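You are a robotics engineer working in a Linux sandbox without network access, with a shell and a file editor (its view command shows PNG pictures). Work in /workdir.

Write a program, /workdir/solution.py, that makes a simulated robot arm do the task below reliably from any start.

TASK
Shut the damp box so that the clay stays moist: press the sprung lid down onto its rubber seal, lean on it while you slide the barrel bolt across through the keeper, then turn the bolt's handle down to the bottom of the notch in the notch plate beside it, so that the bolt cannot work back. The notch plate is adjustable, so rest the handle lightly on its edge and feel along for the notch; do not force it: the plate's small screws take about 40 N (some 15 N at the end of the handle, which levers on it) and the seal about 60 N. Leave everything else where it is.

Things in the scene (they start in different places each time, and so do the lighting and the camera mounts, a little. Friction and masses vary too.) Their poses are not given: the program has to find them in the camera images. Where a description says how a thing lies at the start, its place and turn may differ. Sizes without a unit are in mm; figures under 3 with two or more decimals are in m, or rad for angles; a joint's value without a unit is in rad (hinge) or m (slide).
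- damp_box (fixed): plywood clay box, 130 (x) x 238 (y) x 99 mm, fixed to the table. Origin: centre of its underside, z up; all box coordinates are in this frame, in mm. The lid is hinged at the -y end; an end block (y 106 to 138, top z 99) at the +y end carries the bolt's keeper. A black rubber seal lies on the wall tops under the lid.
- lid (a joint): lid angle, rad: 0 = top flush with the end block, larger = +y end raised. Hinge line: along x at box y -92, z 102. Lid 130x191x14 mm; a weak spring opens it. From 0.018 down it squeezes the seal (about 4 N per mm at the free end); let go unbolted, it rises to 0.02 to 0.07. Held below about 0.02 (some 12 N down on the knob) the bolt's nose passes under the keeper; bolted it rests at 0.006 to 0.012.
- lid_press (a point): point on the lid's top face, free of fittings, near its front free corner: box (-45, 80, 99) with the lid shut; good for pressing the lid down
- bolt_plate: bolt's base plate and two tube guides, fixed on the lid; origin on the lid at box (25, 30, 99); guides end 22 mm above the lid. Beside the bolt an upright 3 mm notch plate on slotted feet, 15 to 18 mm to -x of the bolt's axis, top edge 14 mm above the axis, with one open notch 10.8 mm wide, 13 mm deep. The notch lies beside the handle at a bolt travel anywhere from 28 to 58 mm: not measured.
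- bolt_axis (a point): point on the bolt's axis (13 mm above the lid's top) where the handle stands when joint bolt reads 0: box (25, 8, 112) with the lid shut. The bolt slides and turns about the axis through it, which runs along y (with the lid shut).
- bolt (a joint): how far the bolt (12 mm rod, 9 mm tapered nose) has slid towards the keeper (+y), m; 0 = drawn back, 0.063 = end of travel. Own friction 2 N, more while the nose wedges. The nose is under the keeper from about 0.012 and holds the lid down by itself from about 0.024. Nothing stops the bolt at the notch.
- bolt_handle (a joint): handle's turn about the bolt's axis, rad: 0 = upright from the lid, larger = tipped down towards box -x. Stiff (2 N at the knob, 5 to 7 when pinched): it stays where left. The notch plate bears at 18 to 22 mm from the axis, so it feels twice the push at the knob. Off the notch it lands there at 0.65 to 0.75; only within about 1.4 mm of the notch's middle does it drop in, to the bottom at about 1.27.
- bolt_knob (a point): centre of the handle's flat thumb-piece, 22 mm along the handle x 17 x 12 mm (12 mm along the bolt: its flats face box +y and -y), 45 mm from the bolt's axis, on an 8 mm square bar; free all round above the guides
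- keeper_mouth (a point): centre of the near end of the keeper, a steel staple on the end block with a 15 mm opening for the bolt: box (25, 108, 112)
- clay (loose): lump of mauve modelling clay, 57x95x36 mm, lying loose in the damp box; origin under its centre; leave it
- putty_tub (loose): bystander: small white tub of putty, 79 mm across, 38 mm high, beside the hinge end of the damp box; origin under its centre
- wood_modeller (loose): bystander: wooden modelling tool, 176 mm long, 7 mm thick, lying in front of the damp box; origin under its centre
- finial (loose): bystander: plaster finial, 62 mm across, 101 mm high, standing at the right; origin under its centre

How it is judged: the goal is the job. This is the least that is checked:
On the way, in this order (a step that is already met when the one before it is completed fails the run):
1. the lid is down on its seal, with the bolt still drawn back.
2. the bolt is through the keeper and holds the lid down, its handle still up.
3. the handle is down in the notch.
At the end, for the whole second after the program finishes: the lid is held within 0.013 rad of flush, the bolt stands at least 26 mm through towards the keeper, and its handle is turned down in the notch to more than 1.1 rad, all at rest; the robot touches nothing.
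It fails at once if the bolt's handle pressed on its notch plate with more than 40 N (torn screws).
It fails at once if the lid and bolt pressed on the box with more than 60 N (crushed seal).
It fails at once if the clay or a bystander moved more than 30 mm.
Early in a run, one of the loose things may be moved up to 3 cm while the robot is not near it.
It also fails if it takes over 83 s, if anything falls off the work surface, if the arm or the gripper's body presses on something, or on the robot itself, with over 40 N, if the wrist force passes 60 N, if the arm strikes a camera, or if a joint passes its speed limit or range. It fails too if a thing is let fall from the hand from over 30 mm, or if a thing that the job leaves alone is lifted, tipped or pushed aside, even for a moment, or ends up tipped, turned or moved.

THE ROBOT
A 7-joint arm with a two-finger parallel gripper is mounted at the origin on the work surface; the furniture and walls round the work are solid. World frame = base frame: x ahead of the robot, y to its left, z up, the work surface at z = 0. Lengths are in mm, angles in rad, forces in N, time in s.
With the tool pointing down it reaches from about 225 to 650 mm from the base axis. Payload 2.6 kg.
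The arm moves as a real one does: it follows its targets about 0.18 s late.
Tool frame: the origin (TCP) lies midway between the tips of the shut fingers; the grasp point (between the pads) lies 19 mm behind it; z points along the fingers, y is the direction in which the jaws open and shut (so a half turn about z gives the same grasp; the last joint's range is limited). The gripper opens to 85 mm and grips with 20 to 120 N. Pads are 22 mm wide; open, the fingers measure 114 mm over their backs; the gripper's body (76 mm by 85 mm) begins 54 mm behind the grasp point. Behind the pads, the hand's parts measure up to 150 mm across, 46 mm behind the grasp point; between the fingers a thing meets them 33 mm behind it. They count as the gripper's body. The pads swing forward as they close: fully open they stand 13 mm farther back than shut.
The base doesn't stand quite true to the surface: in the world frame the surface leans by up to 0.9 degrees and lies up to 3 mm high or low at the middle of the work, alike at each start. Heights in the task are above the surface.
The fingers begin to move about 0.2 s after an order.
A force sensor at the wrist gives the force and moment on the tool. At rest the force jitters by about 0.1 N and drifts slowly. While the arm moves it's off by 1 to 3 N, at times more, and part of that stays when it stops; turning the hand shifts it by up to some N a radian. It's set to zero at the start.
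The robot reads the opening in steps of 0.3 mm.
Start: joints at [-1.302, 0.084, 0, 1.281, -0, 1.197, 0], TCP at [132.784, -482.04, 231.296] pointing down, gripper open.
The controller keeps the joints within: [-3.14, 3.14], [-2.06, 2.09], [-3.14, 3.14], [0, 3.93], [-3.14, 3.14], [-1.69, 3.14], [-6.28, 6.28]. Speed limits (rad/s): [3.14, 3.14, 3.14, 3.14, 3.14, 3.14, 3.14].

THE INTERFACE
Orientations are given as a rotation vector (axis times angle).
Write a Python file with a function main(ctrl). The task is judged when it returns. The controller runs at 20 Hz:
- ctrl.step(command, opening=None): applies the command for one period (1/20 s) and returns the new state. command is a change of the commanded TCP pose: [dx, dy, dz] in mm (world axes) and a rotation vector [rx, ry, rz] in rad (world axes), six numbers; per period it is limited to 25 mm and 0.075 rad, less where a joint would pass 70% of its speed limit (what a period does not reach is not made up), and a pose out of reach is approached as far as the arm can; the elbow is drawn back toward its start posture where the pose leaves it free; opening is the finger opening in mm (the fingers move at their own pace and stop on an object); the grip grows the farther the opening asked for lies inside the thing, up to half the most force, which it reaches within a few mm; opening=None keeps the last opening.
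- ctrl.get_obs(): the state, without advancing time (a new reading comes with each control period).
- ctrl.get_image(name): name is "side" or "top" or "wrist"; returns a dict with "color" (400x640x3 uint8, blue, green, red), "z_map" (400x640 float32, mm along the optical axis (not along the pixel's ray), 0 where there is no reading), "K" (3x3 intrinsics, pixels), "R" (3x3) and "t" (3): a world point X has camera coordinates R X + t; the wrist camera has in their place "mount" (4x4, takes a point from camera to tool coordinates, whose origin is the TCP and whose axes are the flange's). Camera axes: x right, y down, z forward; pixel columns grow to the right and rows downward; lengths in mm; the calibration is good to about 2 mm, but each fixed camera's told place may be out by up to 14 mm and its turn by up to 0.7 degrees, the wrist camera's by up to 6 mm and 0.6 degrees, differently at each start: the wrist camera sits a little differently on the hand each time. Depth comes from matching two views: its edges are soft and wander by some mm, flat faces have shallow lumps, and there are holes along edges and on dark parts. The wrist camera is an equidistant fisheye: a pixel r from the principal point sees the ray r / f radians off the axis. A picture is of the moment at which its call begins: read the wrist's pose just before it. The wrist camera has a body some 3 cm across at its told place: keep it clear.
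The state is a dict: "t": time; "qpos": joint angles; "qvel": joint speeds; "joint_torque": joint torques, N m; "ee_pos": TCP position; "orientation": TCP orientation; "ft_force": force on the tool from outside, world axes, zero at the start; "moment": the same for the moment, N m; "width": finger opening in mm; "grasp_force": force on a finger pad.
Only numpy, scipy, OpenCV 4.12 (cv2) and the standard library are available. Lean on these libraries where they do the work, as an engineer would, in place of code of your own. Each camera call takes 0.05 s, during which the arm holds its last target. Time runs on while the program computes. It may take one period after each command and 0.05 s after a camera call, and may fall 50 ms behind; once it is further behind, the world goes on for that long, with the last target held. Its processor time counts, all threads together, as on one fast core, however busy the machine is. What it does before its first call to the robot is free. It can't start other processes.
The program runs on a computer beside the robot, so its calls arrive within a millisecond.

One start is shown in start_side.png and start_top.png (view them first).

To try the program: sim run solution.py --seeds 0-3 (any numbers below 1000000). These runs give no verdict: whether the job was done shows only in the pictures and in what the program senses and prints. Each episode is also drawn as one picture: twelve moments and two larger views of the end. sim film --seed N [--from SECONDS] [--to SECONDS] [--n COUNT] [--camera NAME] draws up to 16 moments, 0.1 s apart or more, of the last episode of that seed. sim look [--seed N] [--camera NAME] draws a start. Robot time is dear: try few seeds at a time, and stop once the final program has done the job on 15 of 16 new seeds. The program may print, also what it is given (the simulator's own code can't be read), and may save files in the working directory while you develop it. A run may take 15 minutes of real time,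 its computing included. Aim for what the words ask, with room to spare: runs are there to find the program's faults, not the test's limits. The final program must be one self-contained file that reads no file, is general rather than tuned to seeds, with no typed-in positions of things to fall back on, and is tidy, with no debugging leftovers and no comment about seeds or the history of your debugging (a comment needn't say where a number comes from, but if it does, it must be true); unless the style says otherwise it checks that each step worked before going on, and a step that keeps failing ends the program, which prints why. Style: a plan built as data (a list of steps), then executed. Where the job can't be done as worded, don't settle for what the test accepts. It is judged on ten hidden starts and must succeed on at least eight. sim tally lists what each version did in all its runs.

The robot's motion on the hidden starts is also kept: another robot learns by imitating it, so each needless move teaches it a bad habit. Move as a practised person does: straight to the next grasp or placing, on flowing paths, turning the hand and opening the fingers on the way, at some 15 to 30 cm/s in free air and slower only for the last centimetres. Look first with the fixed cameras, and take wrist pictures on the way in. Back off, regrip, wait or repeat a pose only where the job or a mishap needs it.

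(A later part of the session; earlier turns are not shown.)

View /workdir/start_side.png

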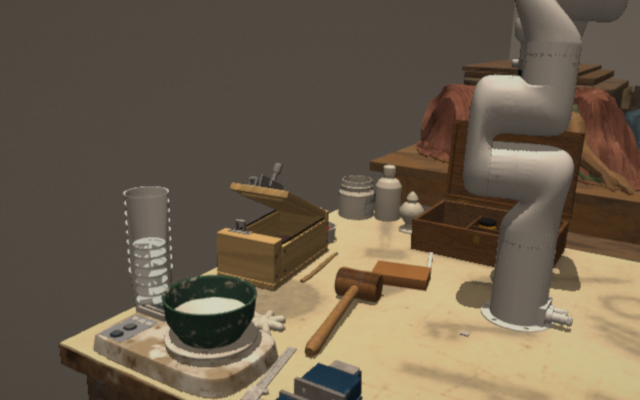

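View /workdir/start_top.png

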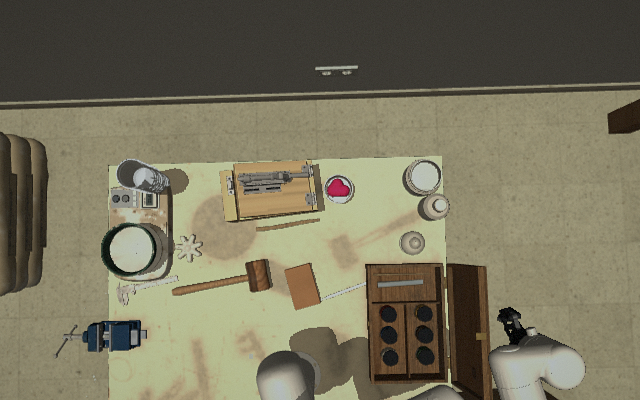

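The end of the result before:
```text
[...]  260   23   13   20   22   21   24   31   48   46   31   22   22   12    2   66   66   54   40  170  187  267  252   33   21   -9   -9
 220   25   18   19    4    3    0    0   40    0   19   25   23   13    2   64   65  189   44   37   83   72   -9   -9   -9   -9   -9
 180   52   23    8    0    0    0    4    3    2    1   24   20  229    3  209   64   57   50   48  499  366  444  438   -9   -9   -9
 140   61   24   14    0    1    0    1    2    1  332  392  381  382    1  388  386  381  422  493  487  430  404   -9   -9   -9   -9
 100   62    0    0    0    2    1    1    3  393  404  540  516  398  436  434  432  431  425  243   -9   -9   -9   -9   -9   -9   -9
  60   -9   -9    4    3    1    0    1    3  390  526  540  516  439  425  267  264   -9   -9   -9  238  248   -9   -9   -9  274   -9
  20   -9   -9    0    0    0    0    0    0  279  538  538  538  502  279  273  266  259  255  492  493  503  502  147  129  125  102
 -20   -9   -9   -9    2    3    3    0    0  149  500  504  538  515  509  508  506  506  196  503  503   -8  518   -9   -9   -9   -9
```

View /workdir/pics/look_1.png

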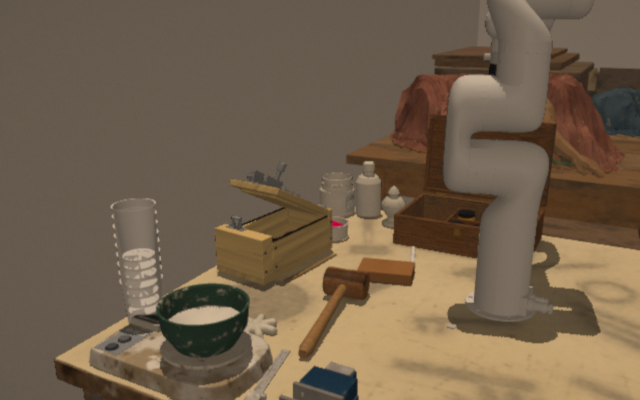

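```bash
cd /workdir; cat > dev/look.py <<'E'
import numpy as np, pickle, time, cv2
from scipy import ndimage
from scipy.spatial.transform import Rotation as Rot
from scipy.interpolate import CubicSpline
def cloud(im):
    z=im['z_map'];K=im['K'];v,u=np.indices(z.shape)
    P=np.dstack([(u-K[0,2])/K[0,0]*z,(v-K[1,2])/K[1,1]*z,z])
    return (P-im['t'])@im['R']
def coarse(im):
    W=cloud(im);ok=im['z_map']>0
    r=np.hypot(W[...,0],W[...,1])
    m=ok&(W[...,2]>70)&(W[...,2]<240)&(r>225)&(r<720)
    lab,n=ndimage.label(ndimage.binary_opening(ndimage.binary_closing(m,iterations=2),iterations=2))
    best=None
    for i in range(1,n+1):
        P=W[(lab==i)&m]
        if len(P)<500: continue
        c,s,a=cv2.minAreaRect(P[:,:2].astype('f4'))
        e=abs(min(s)-135)+abs(max(s)-243)
        if best is None or e<best[0]: best=(e,c,s,a,P)
    e,c,s,a,P=best
    a=np.radians(a)+(np.pi/2 if s[1]>s[0] else 0)
    y=np.array([np.cos(a),np.sin(a)])
    u=(P[:,:2]-c)@y; k=abs(u)<60
    sl=np.polyfit(u[k],P[k,2],1)[0]
    if sl<0:y=-y
    return np.array(c),np.arctan2(-y[0],y[1]),np.arctan(abs(sl)),s
def main(ctrl):
    o=ctrl.get_obs();top=ctrl.get_image('top')
    c,yaw,lid,s=coarse(top);print(c,yaw,lid,s)
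    st={'p':o['ee_pos'].copy(),'R':Rot.from_rotvec(o['orientation'])}
    def go(ps,R,T,op=None):
        ps=np.array([st['p']]+ps);d=np.r_[0,np.cumsum(np.linalg.norm(np.diff(ps,axis=0),axis=1))]
        cs=CubicSpline(d/d[-1],ps);R0=st['R'];dr=(R*R0.inv()).as_rotvec();n=int(T*20)
        for i in range(1,n+1):
            u=i/n;u=u*u*(3-2*u);p=cs(u);Rn=Rot.from_rotvec(dr*u)*R0
            ctrl.step(np.r_[p-st['p'],(Rn*st['R'].inv()).as_rotvec()],op);st['p']=p;st['R']=Rn
    B=Rot.from_euler('z',yaw);down=B*Rot.from_euler('x',np.pi)
    w=lambda *p:B.apply(p)+np.r_[c[0],c[1],0]-B.apply([0,19,0])
    rec=[]
    def snap():
        for _ in range(8):ctrl.step(np.zeros(6))
        o=ctrl.get_obs();rec.append((o,ctrl.get_image('wrist')));print(o['ee_pos']-st['p'],o['qpos'].round(2),o['ft_force'].round(1),o['width'])
    p0=st['p']
    go([p0+[0,0,70]],st['R'],.6)
    go([p0+[30,0,110],[330,-300,350],w(-10,0,320)],down,3.5,40);snap()
    go([w(0,-10,270)],down,.7);snap()
    go([w(25,-20,235)],down,.7,30);snap()
    go([w(25,-20,236)],down,.7,0);snap()
    pickle.dump((top,rec,(c,yaw,lid)),open('/workdir/data/look_%d_%d.pkl'%(c[0],c[1]),'wb'))
E
sim run dev/look.py --seeds 0-2; ls data
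```

```text
seed 0: ran (9.35 s)
  peaks (forces smoothed over 0.04 s; joint_speed as a share of its limit): {'wrist_N': 0.68, 'joint_speed': 0.18}
  printed:
    [454.63037109  -1.03927612] -0.36220721879786183 0.31104209434702257 (243.58274841308594, 128.08689880371094)
    [ 0.01339983 -0.00558396 -0.00301989] [-0.38 -0.14  0.32  1.29  0.04  1.42  0.29] [-2.4 -0.6 -0.1] 39.852
    [-0.05139998  0.01426293  0.02297599] [-0.28 -0.12  0.2   1.17  0.02  1.28  0.28] [-2.6 -0.6  0. ] 39.852
    [-0.06984674  0.01943497 -0.01576115] [-0.22 -0.03  0.12  1.16  0.    1.19  0.26] [-2.4 -0.6  0.1] 30.132
    [ 0.00141496  0.00391656 -0.00078614] [-0.18 -0.03  0.08  1.16  0.    1.19  0.26] [-2.4 -0.4 -0. ] 0.0
seed 1: ran (9.35 s)
  peaks (forces smoothed over 0.04 s; joint_speed as a share of its limit): {'wrist_N': 0.68, 'joint_speed': 0.19}
  printed:
    [473.97866821  31.39203644] -0.09409720447966069 0.43081846160312715 (236.54208374023438, 147.0124053955078)
    [ 0.02738474 -0.00423911 -0.00531813] [-0.32 -0.06  0.34  1.37  0.02  1.43  0.11] [ 0.6  2.1 -0.1] 39.852
    [-0.05455778  0.00731753  0.01690683] [-0.22 -0.03  0.22  1.26  0.01  1.29  0.09] [0.6 2.1 0. ] 39.852
    [-0.07438986  0.00987319 -0.02363828] [-0.15  0.07  0.14  1.27 -0.01  1.2   0.08] [0.7 2.2 0.1] 30.132
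    [ 0.0005593   0.00074908 -0.00073806] [-0.11  0.07  0.09  1.27 -0.01  1.21  0.08] [0.7 2.2 0.2] 0.0
seed 2: ran (9.35 s)
  peaks (forces smoothed over 0.04 s; joint_speed as a share of its limit): {'wrist_N': 0.68, 'joint_speed': 0.17}
  printed:
    [489.496521    -6.54205322] 0.1662602813262925 0.3523024115759722 (138.1653289794922, 245.1549835205078)
    [ 0.01187374  0.00272463 -0.02074379] [-0.38  0.02  0.32  1.46 -0.01  1.44 -0.22] [0.  0.8 0. ] 39.852
    [-0.06021808  0.00690791  0.00510169] [-0.28  0.06  0.21  1.36 -0.01  1.3  -0.23] [-0.2  0.8  0.2] 39.852
    [-0.07821931  0.00973363 -0.03287012] [-0.21  0.16  0.14  1.38 -0.02  1.23 -0.23] [-0.1  0.7  0.1] 30.132
    [-0.00085743  0.00013983 -0.00232551] [-0.16  0.16  0.09  1.39 -0.02  1.23 -0.23] [-0.2  0.8 -0. ] 0.0
seed 0 drawn, picture: /workdir/pics/film_9_0.png
seed 1 drawn, picture: /workdir/pics/film_9_1.png
seed 2 drawn, picture: /workdir/pics/film_9_2.png
3 run
look_454_-1.pkl
look_473_31.pkl
look_489_-6.pkl
start_1799217740035735135.pkl
start_1799217740039968645.pkl
start_1799217740044300805.pkl
start_1799217740074878853.pkl
start_1799217746220126057.pkl
start_1799217746233694836.pkl
```

```bash
cd /workdir; cat > dev/v3.py <<'E'
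import numpy as np,cv2,pickle,glob
rows=[]
for f in sorted(glob.glob('data/look*')):
    top,rec,c=pickle.load(open(f,'rb'))
    if not rows:
        for o,im in rec:
            z=im['z_map'];h=cv2.applyColorMap(np.clip((z-80)*255/300,0,255).astype('u1'),cv2.COLORMAP_TURBO);h[z==0]=0
            rows.append(np.hstack([im['color'],h]))
cv2.imwrite('pics/a.png',np.vstack(rows))
E
python3 dev/v3.py
```

View /workdir/pics/a.png

View /workdir/pics/film_9_0.png

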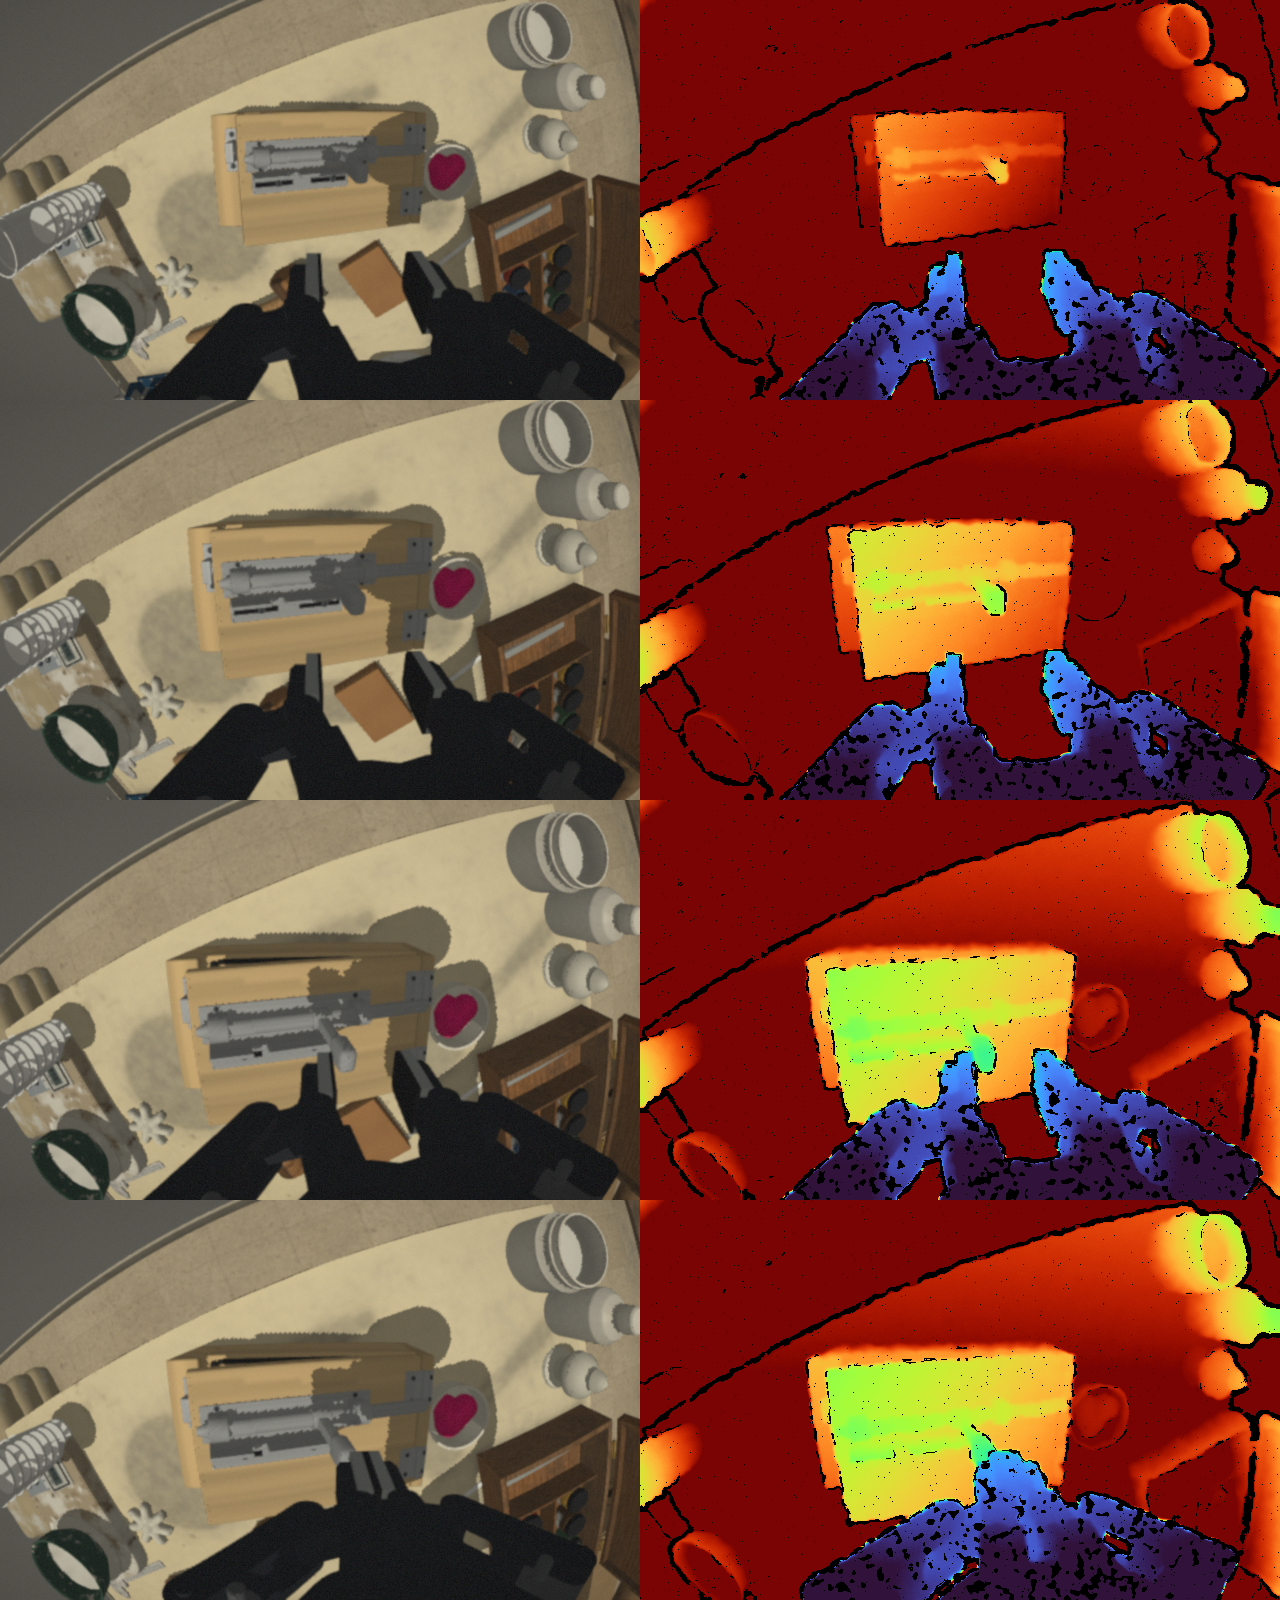

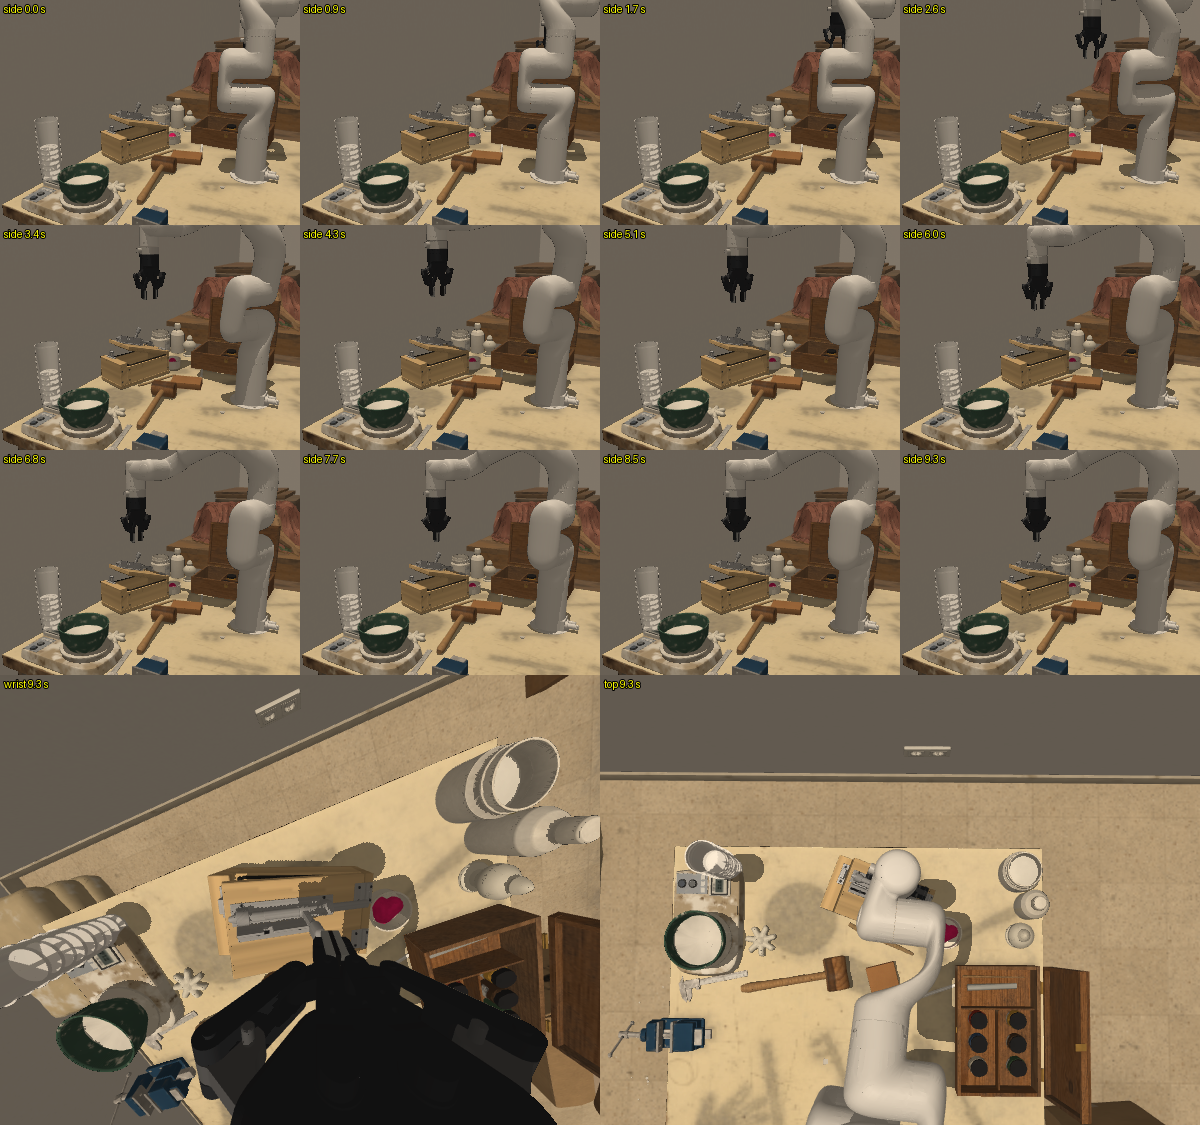

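```bash
cd /workdir; cat > dev/v4.py <<'E'
import numpy as np,cv2,pickle,glob
from scipy.spatial.transform import Rotation as Rot
np.set_printoptions(precision=2,suppress=True,linewidth=200)
def tool_cloud(im):
    z=im['z_map'];K=im['K'];v,u=np.indices(z.shape)
    a=(u-K[0,2])/K[0,0];b=(v-K[1,2])/K[1,1];r=np.hypot(a,b);s=np.tan(r)/np.maximum(r,1e-9)
    P=np.dstack([a*s*z,b*s*z,z]);M=im['mount']
    return P@M[:3,:3].T+M[:3,3]
def draw(P,i,j,lo,size,sc,col):
    img=np.zeros((int(size[1]*sc),int(size[0]*sc),3),'u1')
    for p,c in zip(P,col):
        cv2.circle(img,(int((p[i]-lo[0])*sc),int((p[j]-lo[1])*sc)),1,[int(x) for x in c],-1)
    return img
cm=lambda x:cv2.applyColorMap(np.clip(x*255,0,255).astype('u1')[:,None],cv2.COLORMAP_TURBO)[:,0]
rows=[];rows2=[]
for f in sorted(glob.glob('data/look*')):
    top,rec,(c,yaw,lid)=pickle.load(open(f,'rb'))
    row=[];row2=[]
    for o,im in rec[:3]:
        T=tool_cloud(im);ok=im['z_map']>0
        W=Rot.from_rotvec(o['orientation']).apply(T[ok])+o['ee_pos']
        B=Rot.from_euler('z',yaw).inv().apply(W-np.r_[c,0])+[0,19,0]
        L=Rot.from_euler('x',lid).inv().apply(B-[0,-92,102])+[0,-92,102]
        m=(abs(L[:,0])<55)&(abs(L[:,1])<80)&(abs(L[:,2]-99)<15)
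        for t in(10,5,3,2,1.5,1.5):
            A=np.c_[L[:,:2],np.ones(len(L))];p=np.linalg.lstsq(A[m],L[m,2],rcond=None)[0];r=L[:,2]-A@p
            m=(abs(L[:,0])<60)&(abs(L[:,1])<85)&(abs(r)<t)
        print(f,p*[57.3,57.3,1],r[m].std())
        k=(abs(L[:,0])<90)&(abs(L[:,1])<140)&(r>-15)&(r<80)&(T[ok][:,2]>3)
        L[:,2]=r;Q=L[k];Q=Q[np.argsort(Q[:,2])]
        row.append(np.vstack([draw(Q,1,0,(-120,-80),(240,160),2.3,cm((Q[:,2]+10)/85)),draw(Q*[1,1,-1],1,2,(-120,-80),(240,90),2.3,cm((Q[:,0]+10)/60))]))
    rows.append(np.hstack(row))
    for o,im in rec[1:3]:
        T=tool_cloud(im)[im['z_map']>0];Q=T[(T[:,2]<8)&(T[:,2]>-50)&(abs(T[:,1])<45)&(abs(T[:,0])<30)]
        a=draw(Q,1,2,(-45,-50),(90,60),5,cm((Q[:,0]+15)/30));b=draw(Q,0,2,(-30,-50),(60,60),5,cm((Q[:,1]+45)/90))
        cv2.line(a,(225,0),(225,300),(255,255,255));cv2.line(a,(0,250),(450,250),(255,255,255));cv2.line(b,(205,0),(205,300),(255,255,255))
        row2+=[a,b]
    rows2.append(np.hstack(row2))
cv2.imwrite('pics/a.png',np.vstack(rows));cv2.imwrite('pics/b.png',np.vstack(rows2))
cv2.imwrite('pics/c.png',np.vstack([np.hstack([cv2.resize(pickle.load(open(f,'rb'))[1][i][1]['color'][200:350,270:470],None,fx=3,fy=3,interpolation=cv2.INTER_CUBIC) for i in (1,2)]) for f in sorted(glob.glob('data/look*'))]))
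E
python3 dev/v4.py
```

View /workdir/pics/a.png

View /workdir/pics/b.png

View /workdir/pics/c.png

```text
data/look_454_-1.pkl [ -0.81  -0.24 102.35] 0.7128306974972071
data/look_454_-1.pkl [ -0.85  -0.16 102.81] 0.6900374460262877
data/look_454_-1.pkl [ -0.84  -0.19 103.35] 0.6776665650622756
data/look_473_31.pkl [  0.29   3.22 111.86] 0.7112013687575659
data/look_473_31.pkl [  0.23   3.13 112.21] 0.7012078247379682
data/look_473_31.pkl [  0.19   3.22 112.45] 0.7168511285129814
data/look_489_-6.pkl [ -0.61   1.67 105.65] 0.726155911358925
data/look_489_-6.pkl [ -0.65   1.62 105.42] 0.7021433189612787
data/look_489_-6.pkl [ -0.67   1.6  105.31] 0.6909137604286154
```

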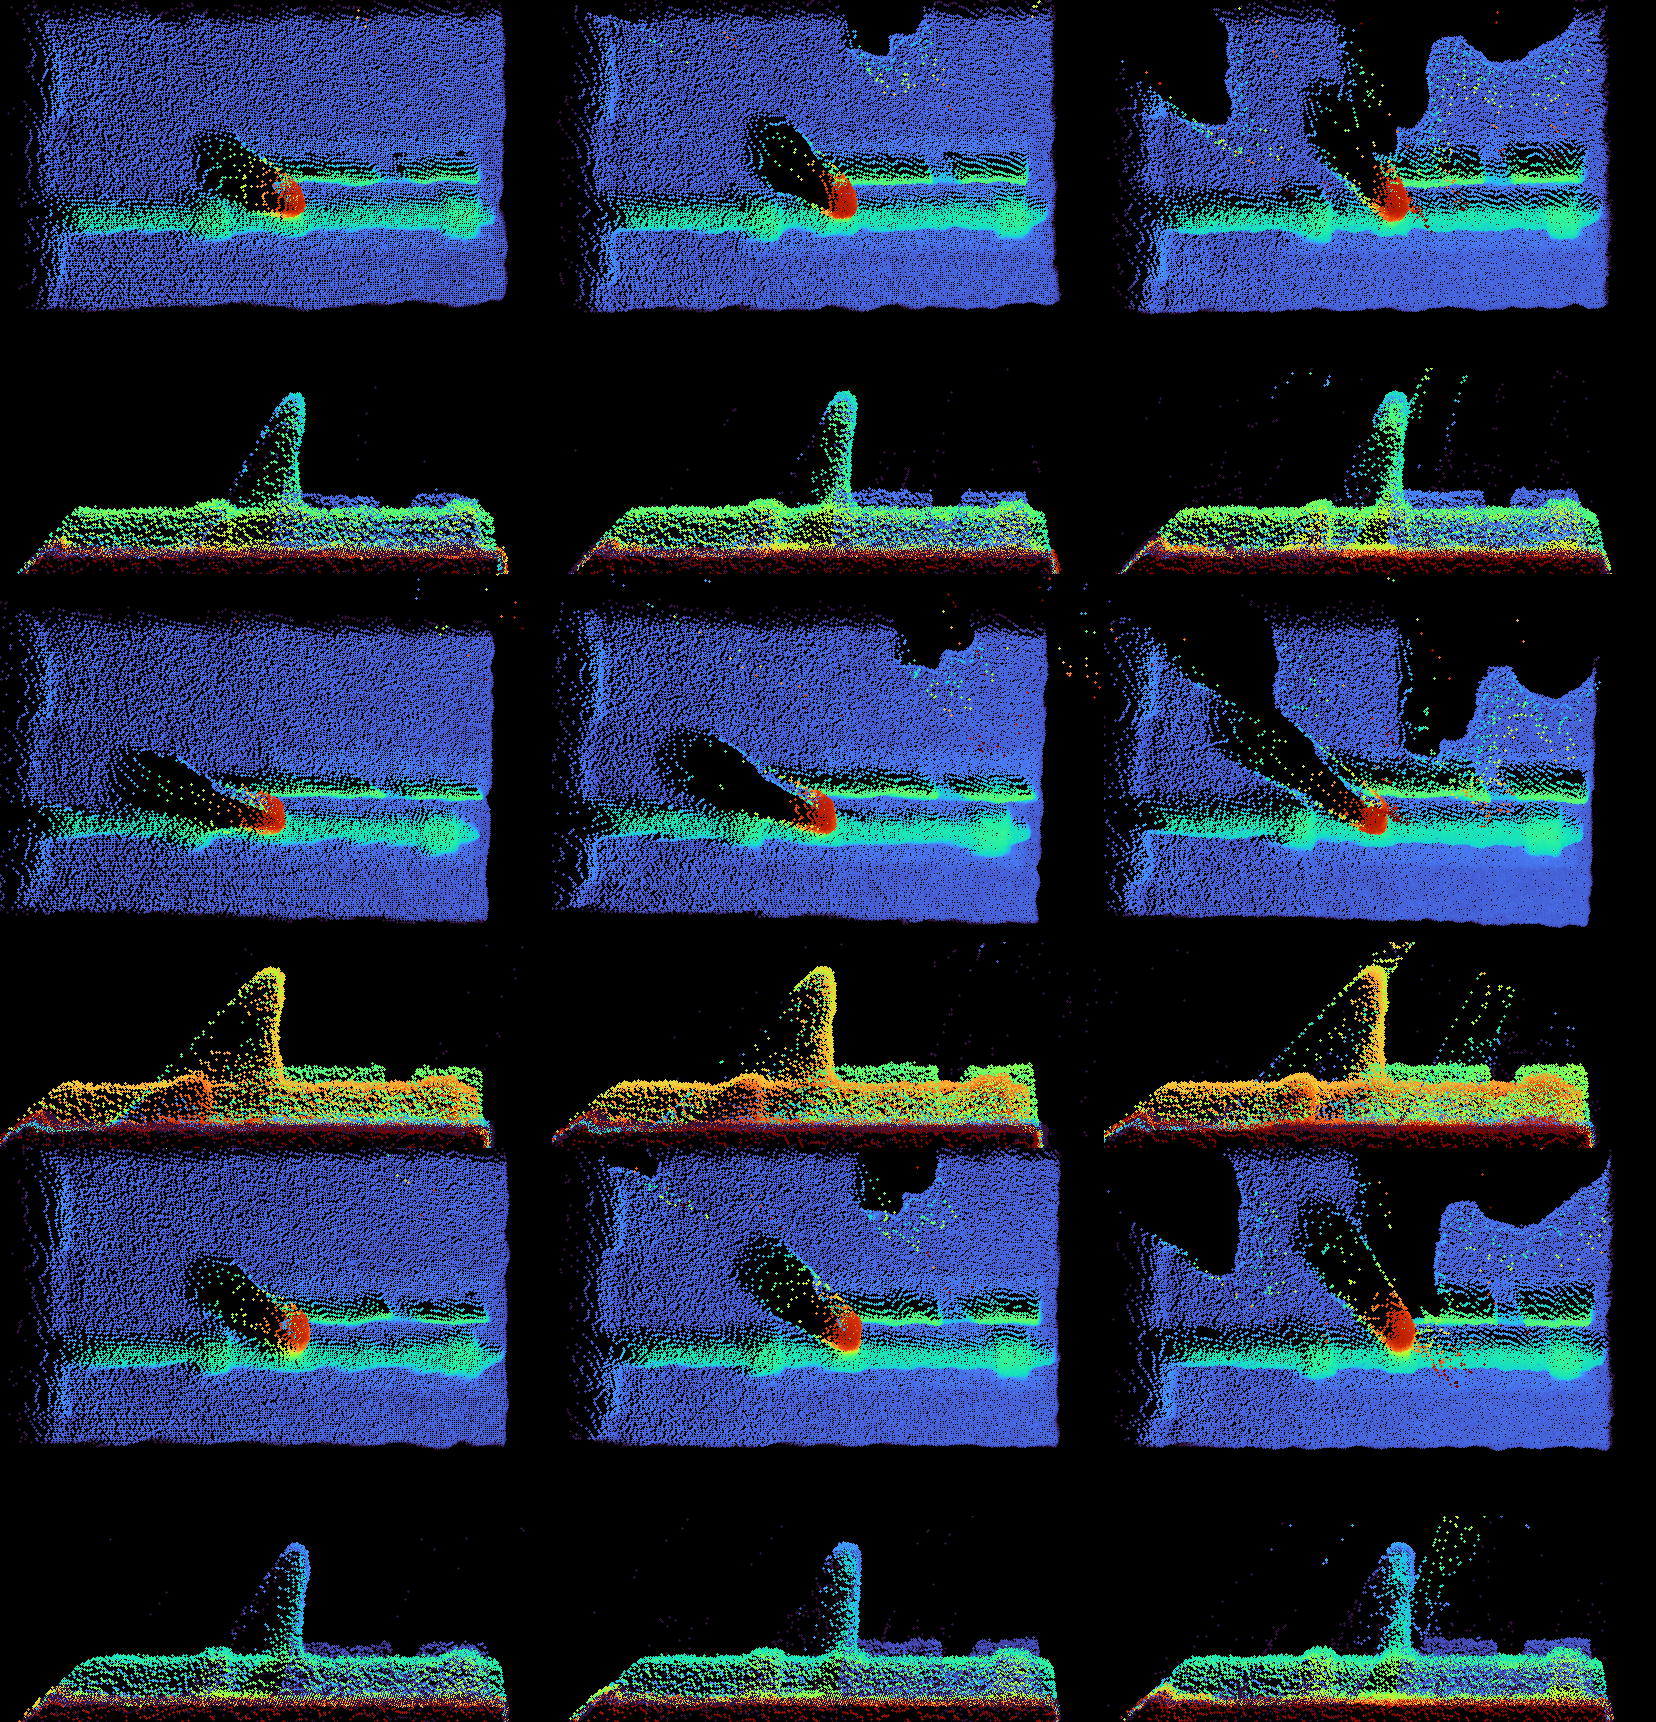

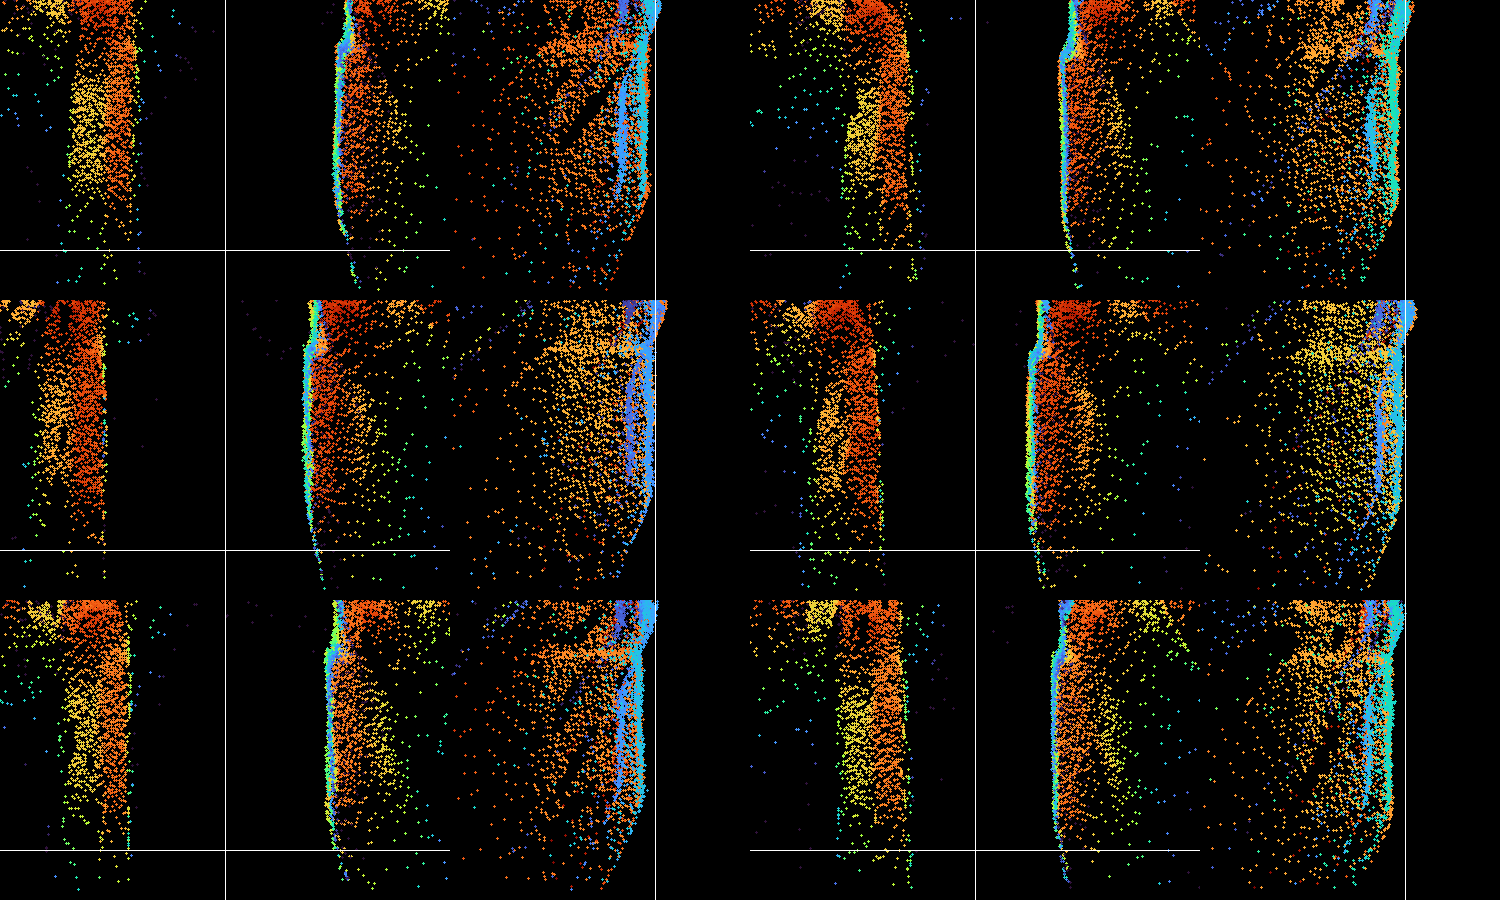

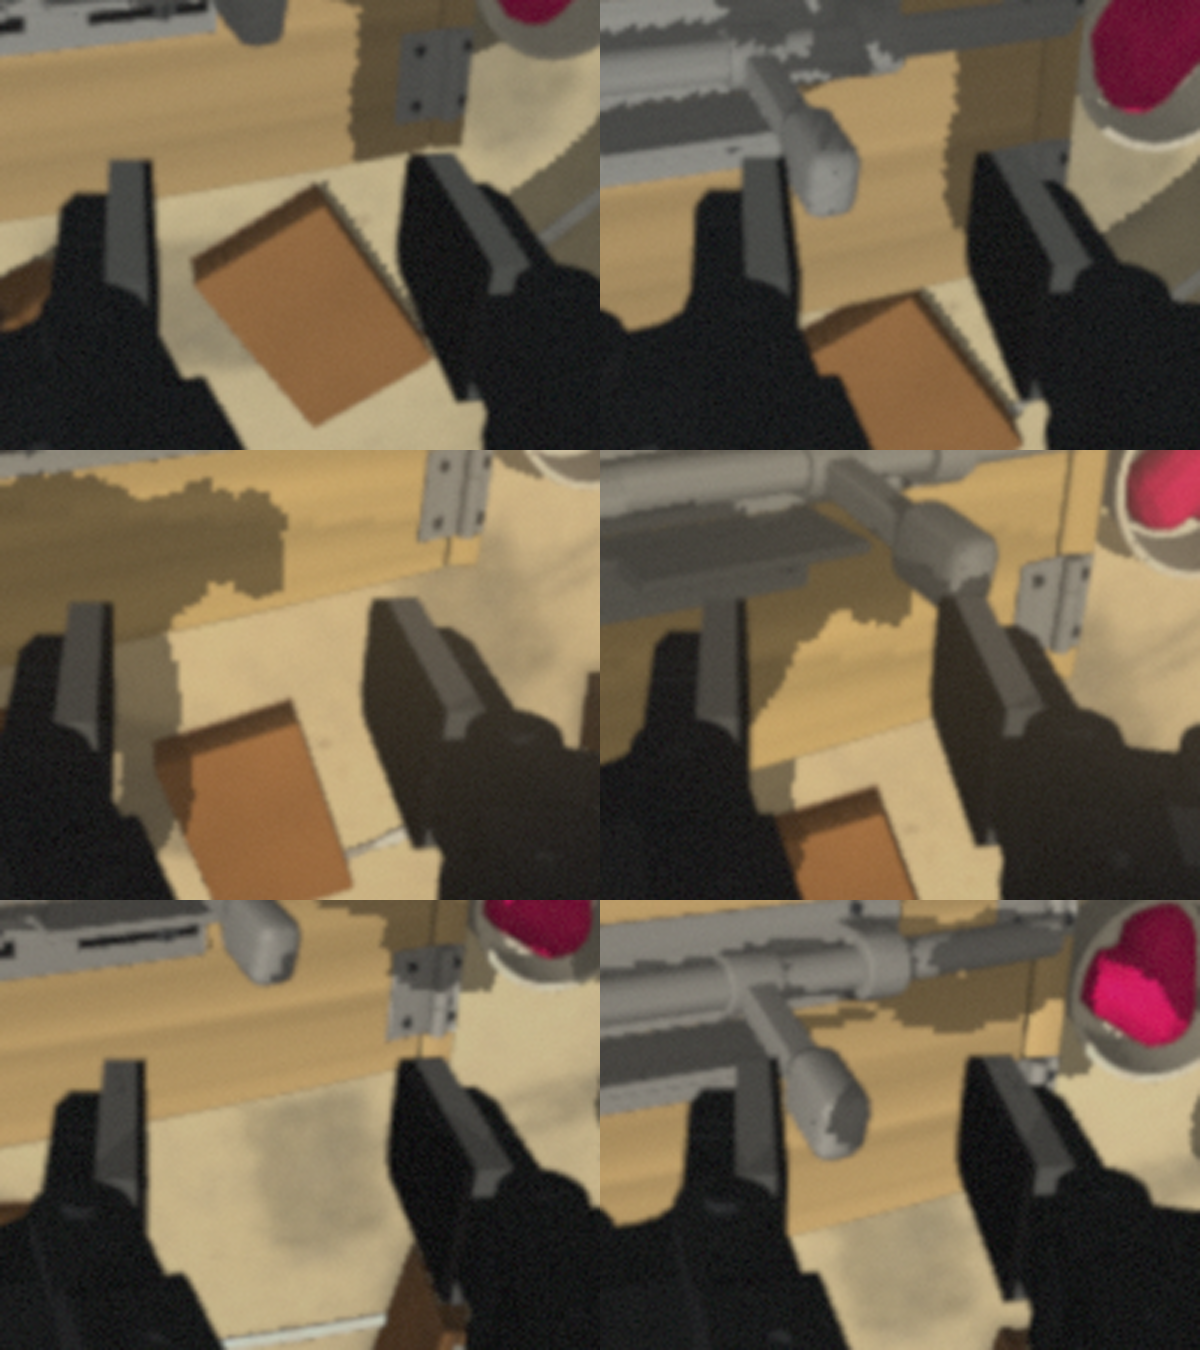

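```bash
cd /workdir; cat > dev/base.py <<'E'
import numpy as np
import cv2
from scipy import ndimage
from scipy.interpolate import BSpline
from scipy.optimize import least_squares
from scipy.spatial.transform import Rotation

DT = 0.05
X, Y, Z = np.eye(3)
HINGE = np.array([0.0, -92.0, 102.0])
LID_TOP = 99.0
BOX_MIDDLE = np.array([0.0, 19.0, 0.0])
BOX_SIZE = np.array([130.0, 238.0])
AXIS = np.array([25.0, 8.0, 112.0])
ROD_RADIUS = 6.0
HANDLE = 45.0
KNOB_TOP = 56.0
PAD_HALF = 11.0
HAND_DOWN = Rotation.from_rotvec(np.pi * X)

class Failure(Exception):
    pass

class Frame:
    def __init__(self, rot, pos):
        self.rot, self.pos = rot, np.asarray(pos, float)
    def world(self, p):
        return p @ self.rot.as_matrix().T + self.pos
    def local(self, p):
        return (p - self.pos) @ self.rot.as_matrix()
    def hinged(self, angle):
        rot = self.rot * Rotation.from_rotvec(angle * X)
        return Frame(rot, self.world(HINGE) - rot.apply(HINGE))

def pixel_slopes(image):
    K = image["K"]
    v, u = np.nonzero(image["z_map"])
    return (u - K[0, 2]) / K[0, 0], (v - K[1, 2]) / K[1, 1], image["z_map"][v, u]

def find_box(image):
    a, b, z = pixel_slopes(image)
    points = (np.c_[a * z, b * z, z] - image["t"]) @ image["R"]
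    reach = np.hypot(points[:, 0], points[:, 1])
    keep = (points[:, 2] > 70) & (points[:, 2] < 240) & (reach > 225) & (reach < 720)
    seen = image["z_map"] > 0
    mask = np.zeros(seen.shape, np.uint8)
    mask[seen] = keep
    kernel = np.ones((5, 5), np.uint8)
    mask = cv2.morphologyEx(cv2.morphologyEx(mask, cv2.MORPH_CLOSE, kernel), cv2.MORPH_OPEN, kernel)
    count, labels = cv2.connectedComponents(mask)
    points, labels = points[keep], labels[seen][keep]
    candidates = []
    for label in range(1, count):
        blob = points[labels == label]
        if len(blob) > 500:
            rect = cv2.minAreaRect(blob[:, :2].astype(np.float32))
            candidates.append((np.abs(np.sort(rect[1]) - BOX_SIZE - 5).sum(), rect, blob))
    misfit, (centre, size, turn), blob = min(candidates, key=lambda c: c[0])
    turn = np.radians(turn) + (np.pi / 2 if size[1] > size[0] else 0)
    along = np.array([np.cos(turn), np.sin(turn)])
    s = (blob[:, :2] - centre) @ along
    slope = np.polyfit(s[abs(s) < 60], blob[abs(s) < 60, 2], 1)[0]
    along *= np.sign(slope)
    rot = Rotation.from_rotvec(np.arctan2(-along[0], along[1]) * Z)
    return Frame(rot, np.r_[centre, 0] - rot.apply(BOX_MIDDLE)).hinged(np.arctan(abs(slope)))

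def wrist_cloud(image):
    a, b, z = pixel_slopes(image)
    r = np.maximum(np.hypot(a, b), 1e-6)
    keep = (r < 0.75) & (z < 420)
    a, b, z, r = a[keep], b[keep], z[keep], r[keep]
    stretch = z * np.tan(r) / r
    return np.c_[a * stretch, b * stretch, z] @ image["mount"][:3, :3].T + image["mount"][:3, 3]

def densest(values, width):
    values = np.sort(values)
    ends = np.searchsorted(values, values + width)
    best = np.argmax(ends - np.arange(len(values)))
    return values[best:ends[best]].mean()

def mount_error(cloud, width):
    pads = cloud[(cloud[:, 2] > -33) & (cloud[:, 2] < -14) & (abs(cloud[:, 0]) < 20) & (abs(cloud[:, 1]) < width / 2 + 14)]
    side = densest(pads[:, 0], 1.5)
    inner = densest(pads[(pads[:, 1] > 0) & (pads[:, 0] < side - 3), 1], 1.5)
    return np.array([side - PAD_HALF, inner - width / 2, 0.0])

def fit_lid(points, lid):
    p = lid.local(points)
    p = p[(abs(p[:, 0]) < 85) & (abs(p[:, 1]) < 125) & (p[:, 2] > LID_TOP - 35)]
    points = lid.world(p)
    face = p[(abs(p[:, 0]) < 52) & (abs(p[:, 1]) < 70)][::3]
    design = np.c_[face[:, :2], np.ones(len(face))]
    height = face[:, 2] - densest(face[:, 2], 6)
    for band in (8, 4, 2.5, 1.5, 1.5):
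        on = abs(height) < band
        plane = np.linalg.lstsq(design[on], face[on, 2], rcond=None)[0]
        height = face[:, 2] - design @ plane
    rot = lid.rot * Rotation.align_vectors([[-plane[0], -plane[1], 1]], [Z])[0]
    lid = Frame(rot, lid.world(plane[2] * Z) - rot.apply(LID_TOP * Z))
    p = lid.local(points)
    rod = p[(abs(p[:, 2] - AXIS[2] - 4) < 3) & (abs(p[:, 1]) < 70)]
    best = max(((np.count_nonzero(abs(rod[:, 0] - k * rod[:, 1] - (x := densest(rod[:, 0] - k * rod[:, 1], 9))) < 4.5), x, k) for k in np.arange(-0.15, 0.16, 0.03)))
    _, x, k = best
    for _ in range(3):
        on = abs(rod[:, 0] - k * rod[:, 1] - x) < 7
        k, x = np.polyfit(rod[on, 1], rod[on, 0], 1)
    rot = lid.rot * Rotation.from_rotvec(-np.arctan(k) * Z)
    lid = Frame(rot, lid.world(x * X) - rot.apply(AXIS[0] * X))
    p = lid.local(points)
    near = p[(abs(p[:, 0] - AXIS[0]) < 30) & (abs(p[:, 1] - AXIS[1]) < 35) & (abs(p[:, 2] - AXIS[2] - KNOB_TOP + 2) < 5)]
    top = np.median(near, axis=0)
    top = near[np.linalg.norm(near - top, axis=1) < 11].mean(axis=0)
    lid = Frame(rot, lid.world((top[1] - AXIS[1]) * Y))
    turn = np.arctan2(AXIS[0] - top[0], top[2] - AXIS[2])
    return lid, turn

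def ease(u):
    return u * u * (3 - 2 * u)

class Arm:
    def __init__(self, ctrl):
        self.ctrl = ctrl
        self.obs = ctrl.get_obs()
        self.pos = self.obs["ee_pos"].copy()
        self.rot = Rotation.from_rotvec(self.obs["orientation"])
        self.zero = np.zeros(3)
    def send(self, pos, rot, opening=None):
        self.obs = self.ctrl.step(np.r_[pos - self.pos, (rot * self.rot.inv()).as_rotvec()], opening)
        self.pos, self.rot = pos, rot
    def hold(self, opening=None):
        self.send(self.pos, self.rot, opening)
    @property
    def force(self):
        return self.obs["ft_force"] - self.zero
    def glide(self, via, rot, speed, opening=None):
        points = np.vstack([self.pos, via])
        k = min(2, len(points) - 1)
        knots = np.r_[[0] * k, np.linspace(0, 1, len(points) - k + 1), [1] * k]
        path = BSpline(knots, points, k)(np.linspace(0, 1, 200))
        length = np.r_[0, np.cumsum(np.linalg.norm(np.diff(path, axis=0), axis=1))]
        ramp = 0.4
        n = int(np.ceil(max(length[-1] / speed + ramp, 2 * ramp) / DT))
        t = (np.arange(n) + 0.5) * DT
        share = np.cumsum(ease(np.minimum(np.minimum(t, n * DT - t) / ramp, 1)))
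        start, turn = self.rot, (rot * self.rot.inv()).as_rotvec()
        for u in share / share[-1]:
            pos = np.array([np.interp(u * length[-1], length, c) for c in path.T])
            self.send(pos, Rotation.from_rotvec(ease(u) * turn) * start, opening)

def knob_at(travel, turn, radius=HANDLE):
    return AXIS + [-radius * np.sin(turn), travel, radius * np.cos(turn)]
E
cat > dev/rec.py <<'E'

import pickle as _pk, time as _tm
class _Rec:
    def __init__(s,c): s.c=c; s.log=[]; s.im=[]; s.o=None
    def step(s,cmd,op=None):
        o=s.c.step(cmd,op); s.log.append((np.array(cmd),op,o,dict(TAG))); s.o=o; return o
    def get_obs(s): s.o=s.c.get_obs(); return s.o
    def get_image(s,n):
        im=s.c.get_image(n); s.im.append((n,s.o,im)); return im
TAG={}
_main=main
def main(ctrl):
    r=_Rec(ctrl)
    try: _main(r)
    finally:
        key=int(abs(r.im[0][2]['t']).sum()*10)
        print('key',key)
        _pk.dump((r.log,r.im),open('/workdir/data/run_%d.pkl'%key,'wb'))
E
cat > dev/e1.py <<'E'
import time
def main(ctrl):
    arm=Arm(ctrl)
    lid=find_box(ctrl.get_image('top'))
    look=lid.world(knob_at(0,0)+[0,0,55]); n=lid.rot.apply(Z)
    up=np.r_[arm.pos[:2],345]
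    over=look+n*(345-look[2])/n[2]
    arm.glide([up-[0,0,50],up,over,look],lid.rot*HAND_DOWN,280,34)
    o=ctrl.get_obs();im=ctrl.get_image('wrist');t0=time.process_time()
    c=wrist_cloud(im);e=mount_error(c,o['width'])
    lid,turn=fit_lid(Frame(Rotation.from_rotvec(o['orientation']),o['ee_pos']).world(c[c[:,2]>10]-e),lid)
    ang=np.arcsin(lid.rot.apply(Y)[2]);print('err',e,'turn',turn,'lid',ang,'cpu',time.process_time()-t0)
    box=lid.hinged(-ang);print('box',box.pos,box.rot.as_euler('xyz'))
    TAG.update(R=box.rot.as_matrix(),p=box.pos,ph='down')
    off=np.array([-1,0,-13.])
    g=lid.world(knob_at(0,turn)+off)
    arm.glide([g+lid.rot.apply(Z)*35,g],lid.rot*HAND_DOWN,120)
    TAG['ph']='close'
    for i in range(4):arm.hold()
    arm.zero=arm.obs['ft_force'].copy();TAG['zero']=arm.zero
    for i in range(16):arm.hold(6)
    def put(a,s,t,dz=0):
        f=box.hinged(a);arm.send(f.world(knob_at(s,t)+off+[0,0,dz]),f.rot*HAND_DOWN)
    TAG['ph']='lid'
    for i in range(1,25):
        a=ang+(0.06-ang)*ease(i/24);put(a,0.5*i/24,turn)
    TAG['ph']='press'
    while arm.force[2]<18 and a>-0.05:
        a-=0.0015;put(a,.5,turn)
    print('a',a)
    for i in range(10):arm.hold()
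    TAG['ph']='slide'
    for i in range(1,25):
        s=.5+27*ease(i/24);put(a,s,turn)
    for i in range(6):arm.hold()
    TAG['ph']='ease'
    for i in range(20):
        a+=0.0001*arm.force[2];put(a,s,turn)
    TAG['ph']='turn'
    t=turn
    def ft():return -box.rot.inv().apply(arm.force)@[-np.cos(t),0,-np.sin(t)]
    while t<1.27 and ft()<10:
        t+=0.02 if t<0.55 else 0.004;put(a,s,t)
    for i in range(8):arm.hold()
    TAG['ph']='feel'
    while s<60 and t<1.0:
        s+=0.35; t+=np.clip(0.0003*(10-ft()),-.005,.005);put(a,s,t)
        if abs(box.rot.inv().apply(arm.force)[1])>14:break
    for i in range(8):arm.hold()
    ctrl.get_image('wrist')
E
cat dev/base.py dev/e1.py dev/rec.py > dev/t.py; sim run dev/t.py --seeds 0-1
cat > dev/show.py <<'E'
import sys,pickle,numpy as np
from scipy.spatial.transform import Rotation as Rot
log,im=pickle.load(open('data/run_%s.pkl'%sys.argv[1],'rb'))
st=int(sys.argv[2]) if len(sys.argv)>2 else 1
t0=float(sys.argv[3]) if len(sys.argv)>3 else 0
t1=float(sys.argv[4]) if len(sys.argv)>4 else 99
p=im[0][1]['ee_pos'].copy()
f=lambda v,k=1:' '.join(('%6.'+str(k)+'f')%x for x in v)
for i,(c,op,o,T) in enumerate(log):
    p=p+c[:3]
    if 'R' not in T or i%st or not t0<=o['t']<=t1:continue
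    R=T['R']
    print('%5.2f %-6s'%(o['t'],T['ph'][:6]),'p',f((o['ee_pos']-T['p'])@R),'lag',f((p-o['ee_pos'])@R),'F',f((o['ft_force']-T.get('zero',0))@R),'M',f(o['moment']@R,2),'w %.1f g %.0f'%(o['width'],o['grasp_force']),T.get('x',''))
E
```

```text
seed 0: ran (19.65 s)
  peaks (forces smoothed over 0.04 s; joint_speed as a share of its limit): {'wrist_N': 23.07, 'joint_speed': 0.25}
  printed:
    err [-2.22207491  2.55593534  0.        ] turn 0.17044143336916623 lid 0.3102426226335667 cpu 0.015736704000000046
    box [440.406276   -17.18849931   3.81269174] [ 1.48906491e-05  9.63794598e-03 -3.49412919e-01]
    a -0.039000000000000055
    key 19420
seed 1: ran (20.0 s)
  peaks (forces smoothed over 0.04 s; joint_speed as a share of its limit): {'wrist_N': 24.14, 'joint_speed': 0.26}
  printed:
    err [-1.58254927 -3.44281401  0.        ] turn 0.11453683367558584 lid 0.4898924715863402 cpu 0.02561756999999998
    box [481.48853148  -1.88166673   4.83914857] [ 1.77553815e-05 -8.16032589e-03 -1.29696811e-01]
    a -0.04800000000000006
    key 18995
seed 0 drawn, picture: /workdir/pics/film_11_0.png
seed 1 drawn, picture: /workdir/pics/film_11_1.png
2 run
```

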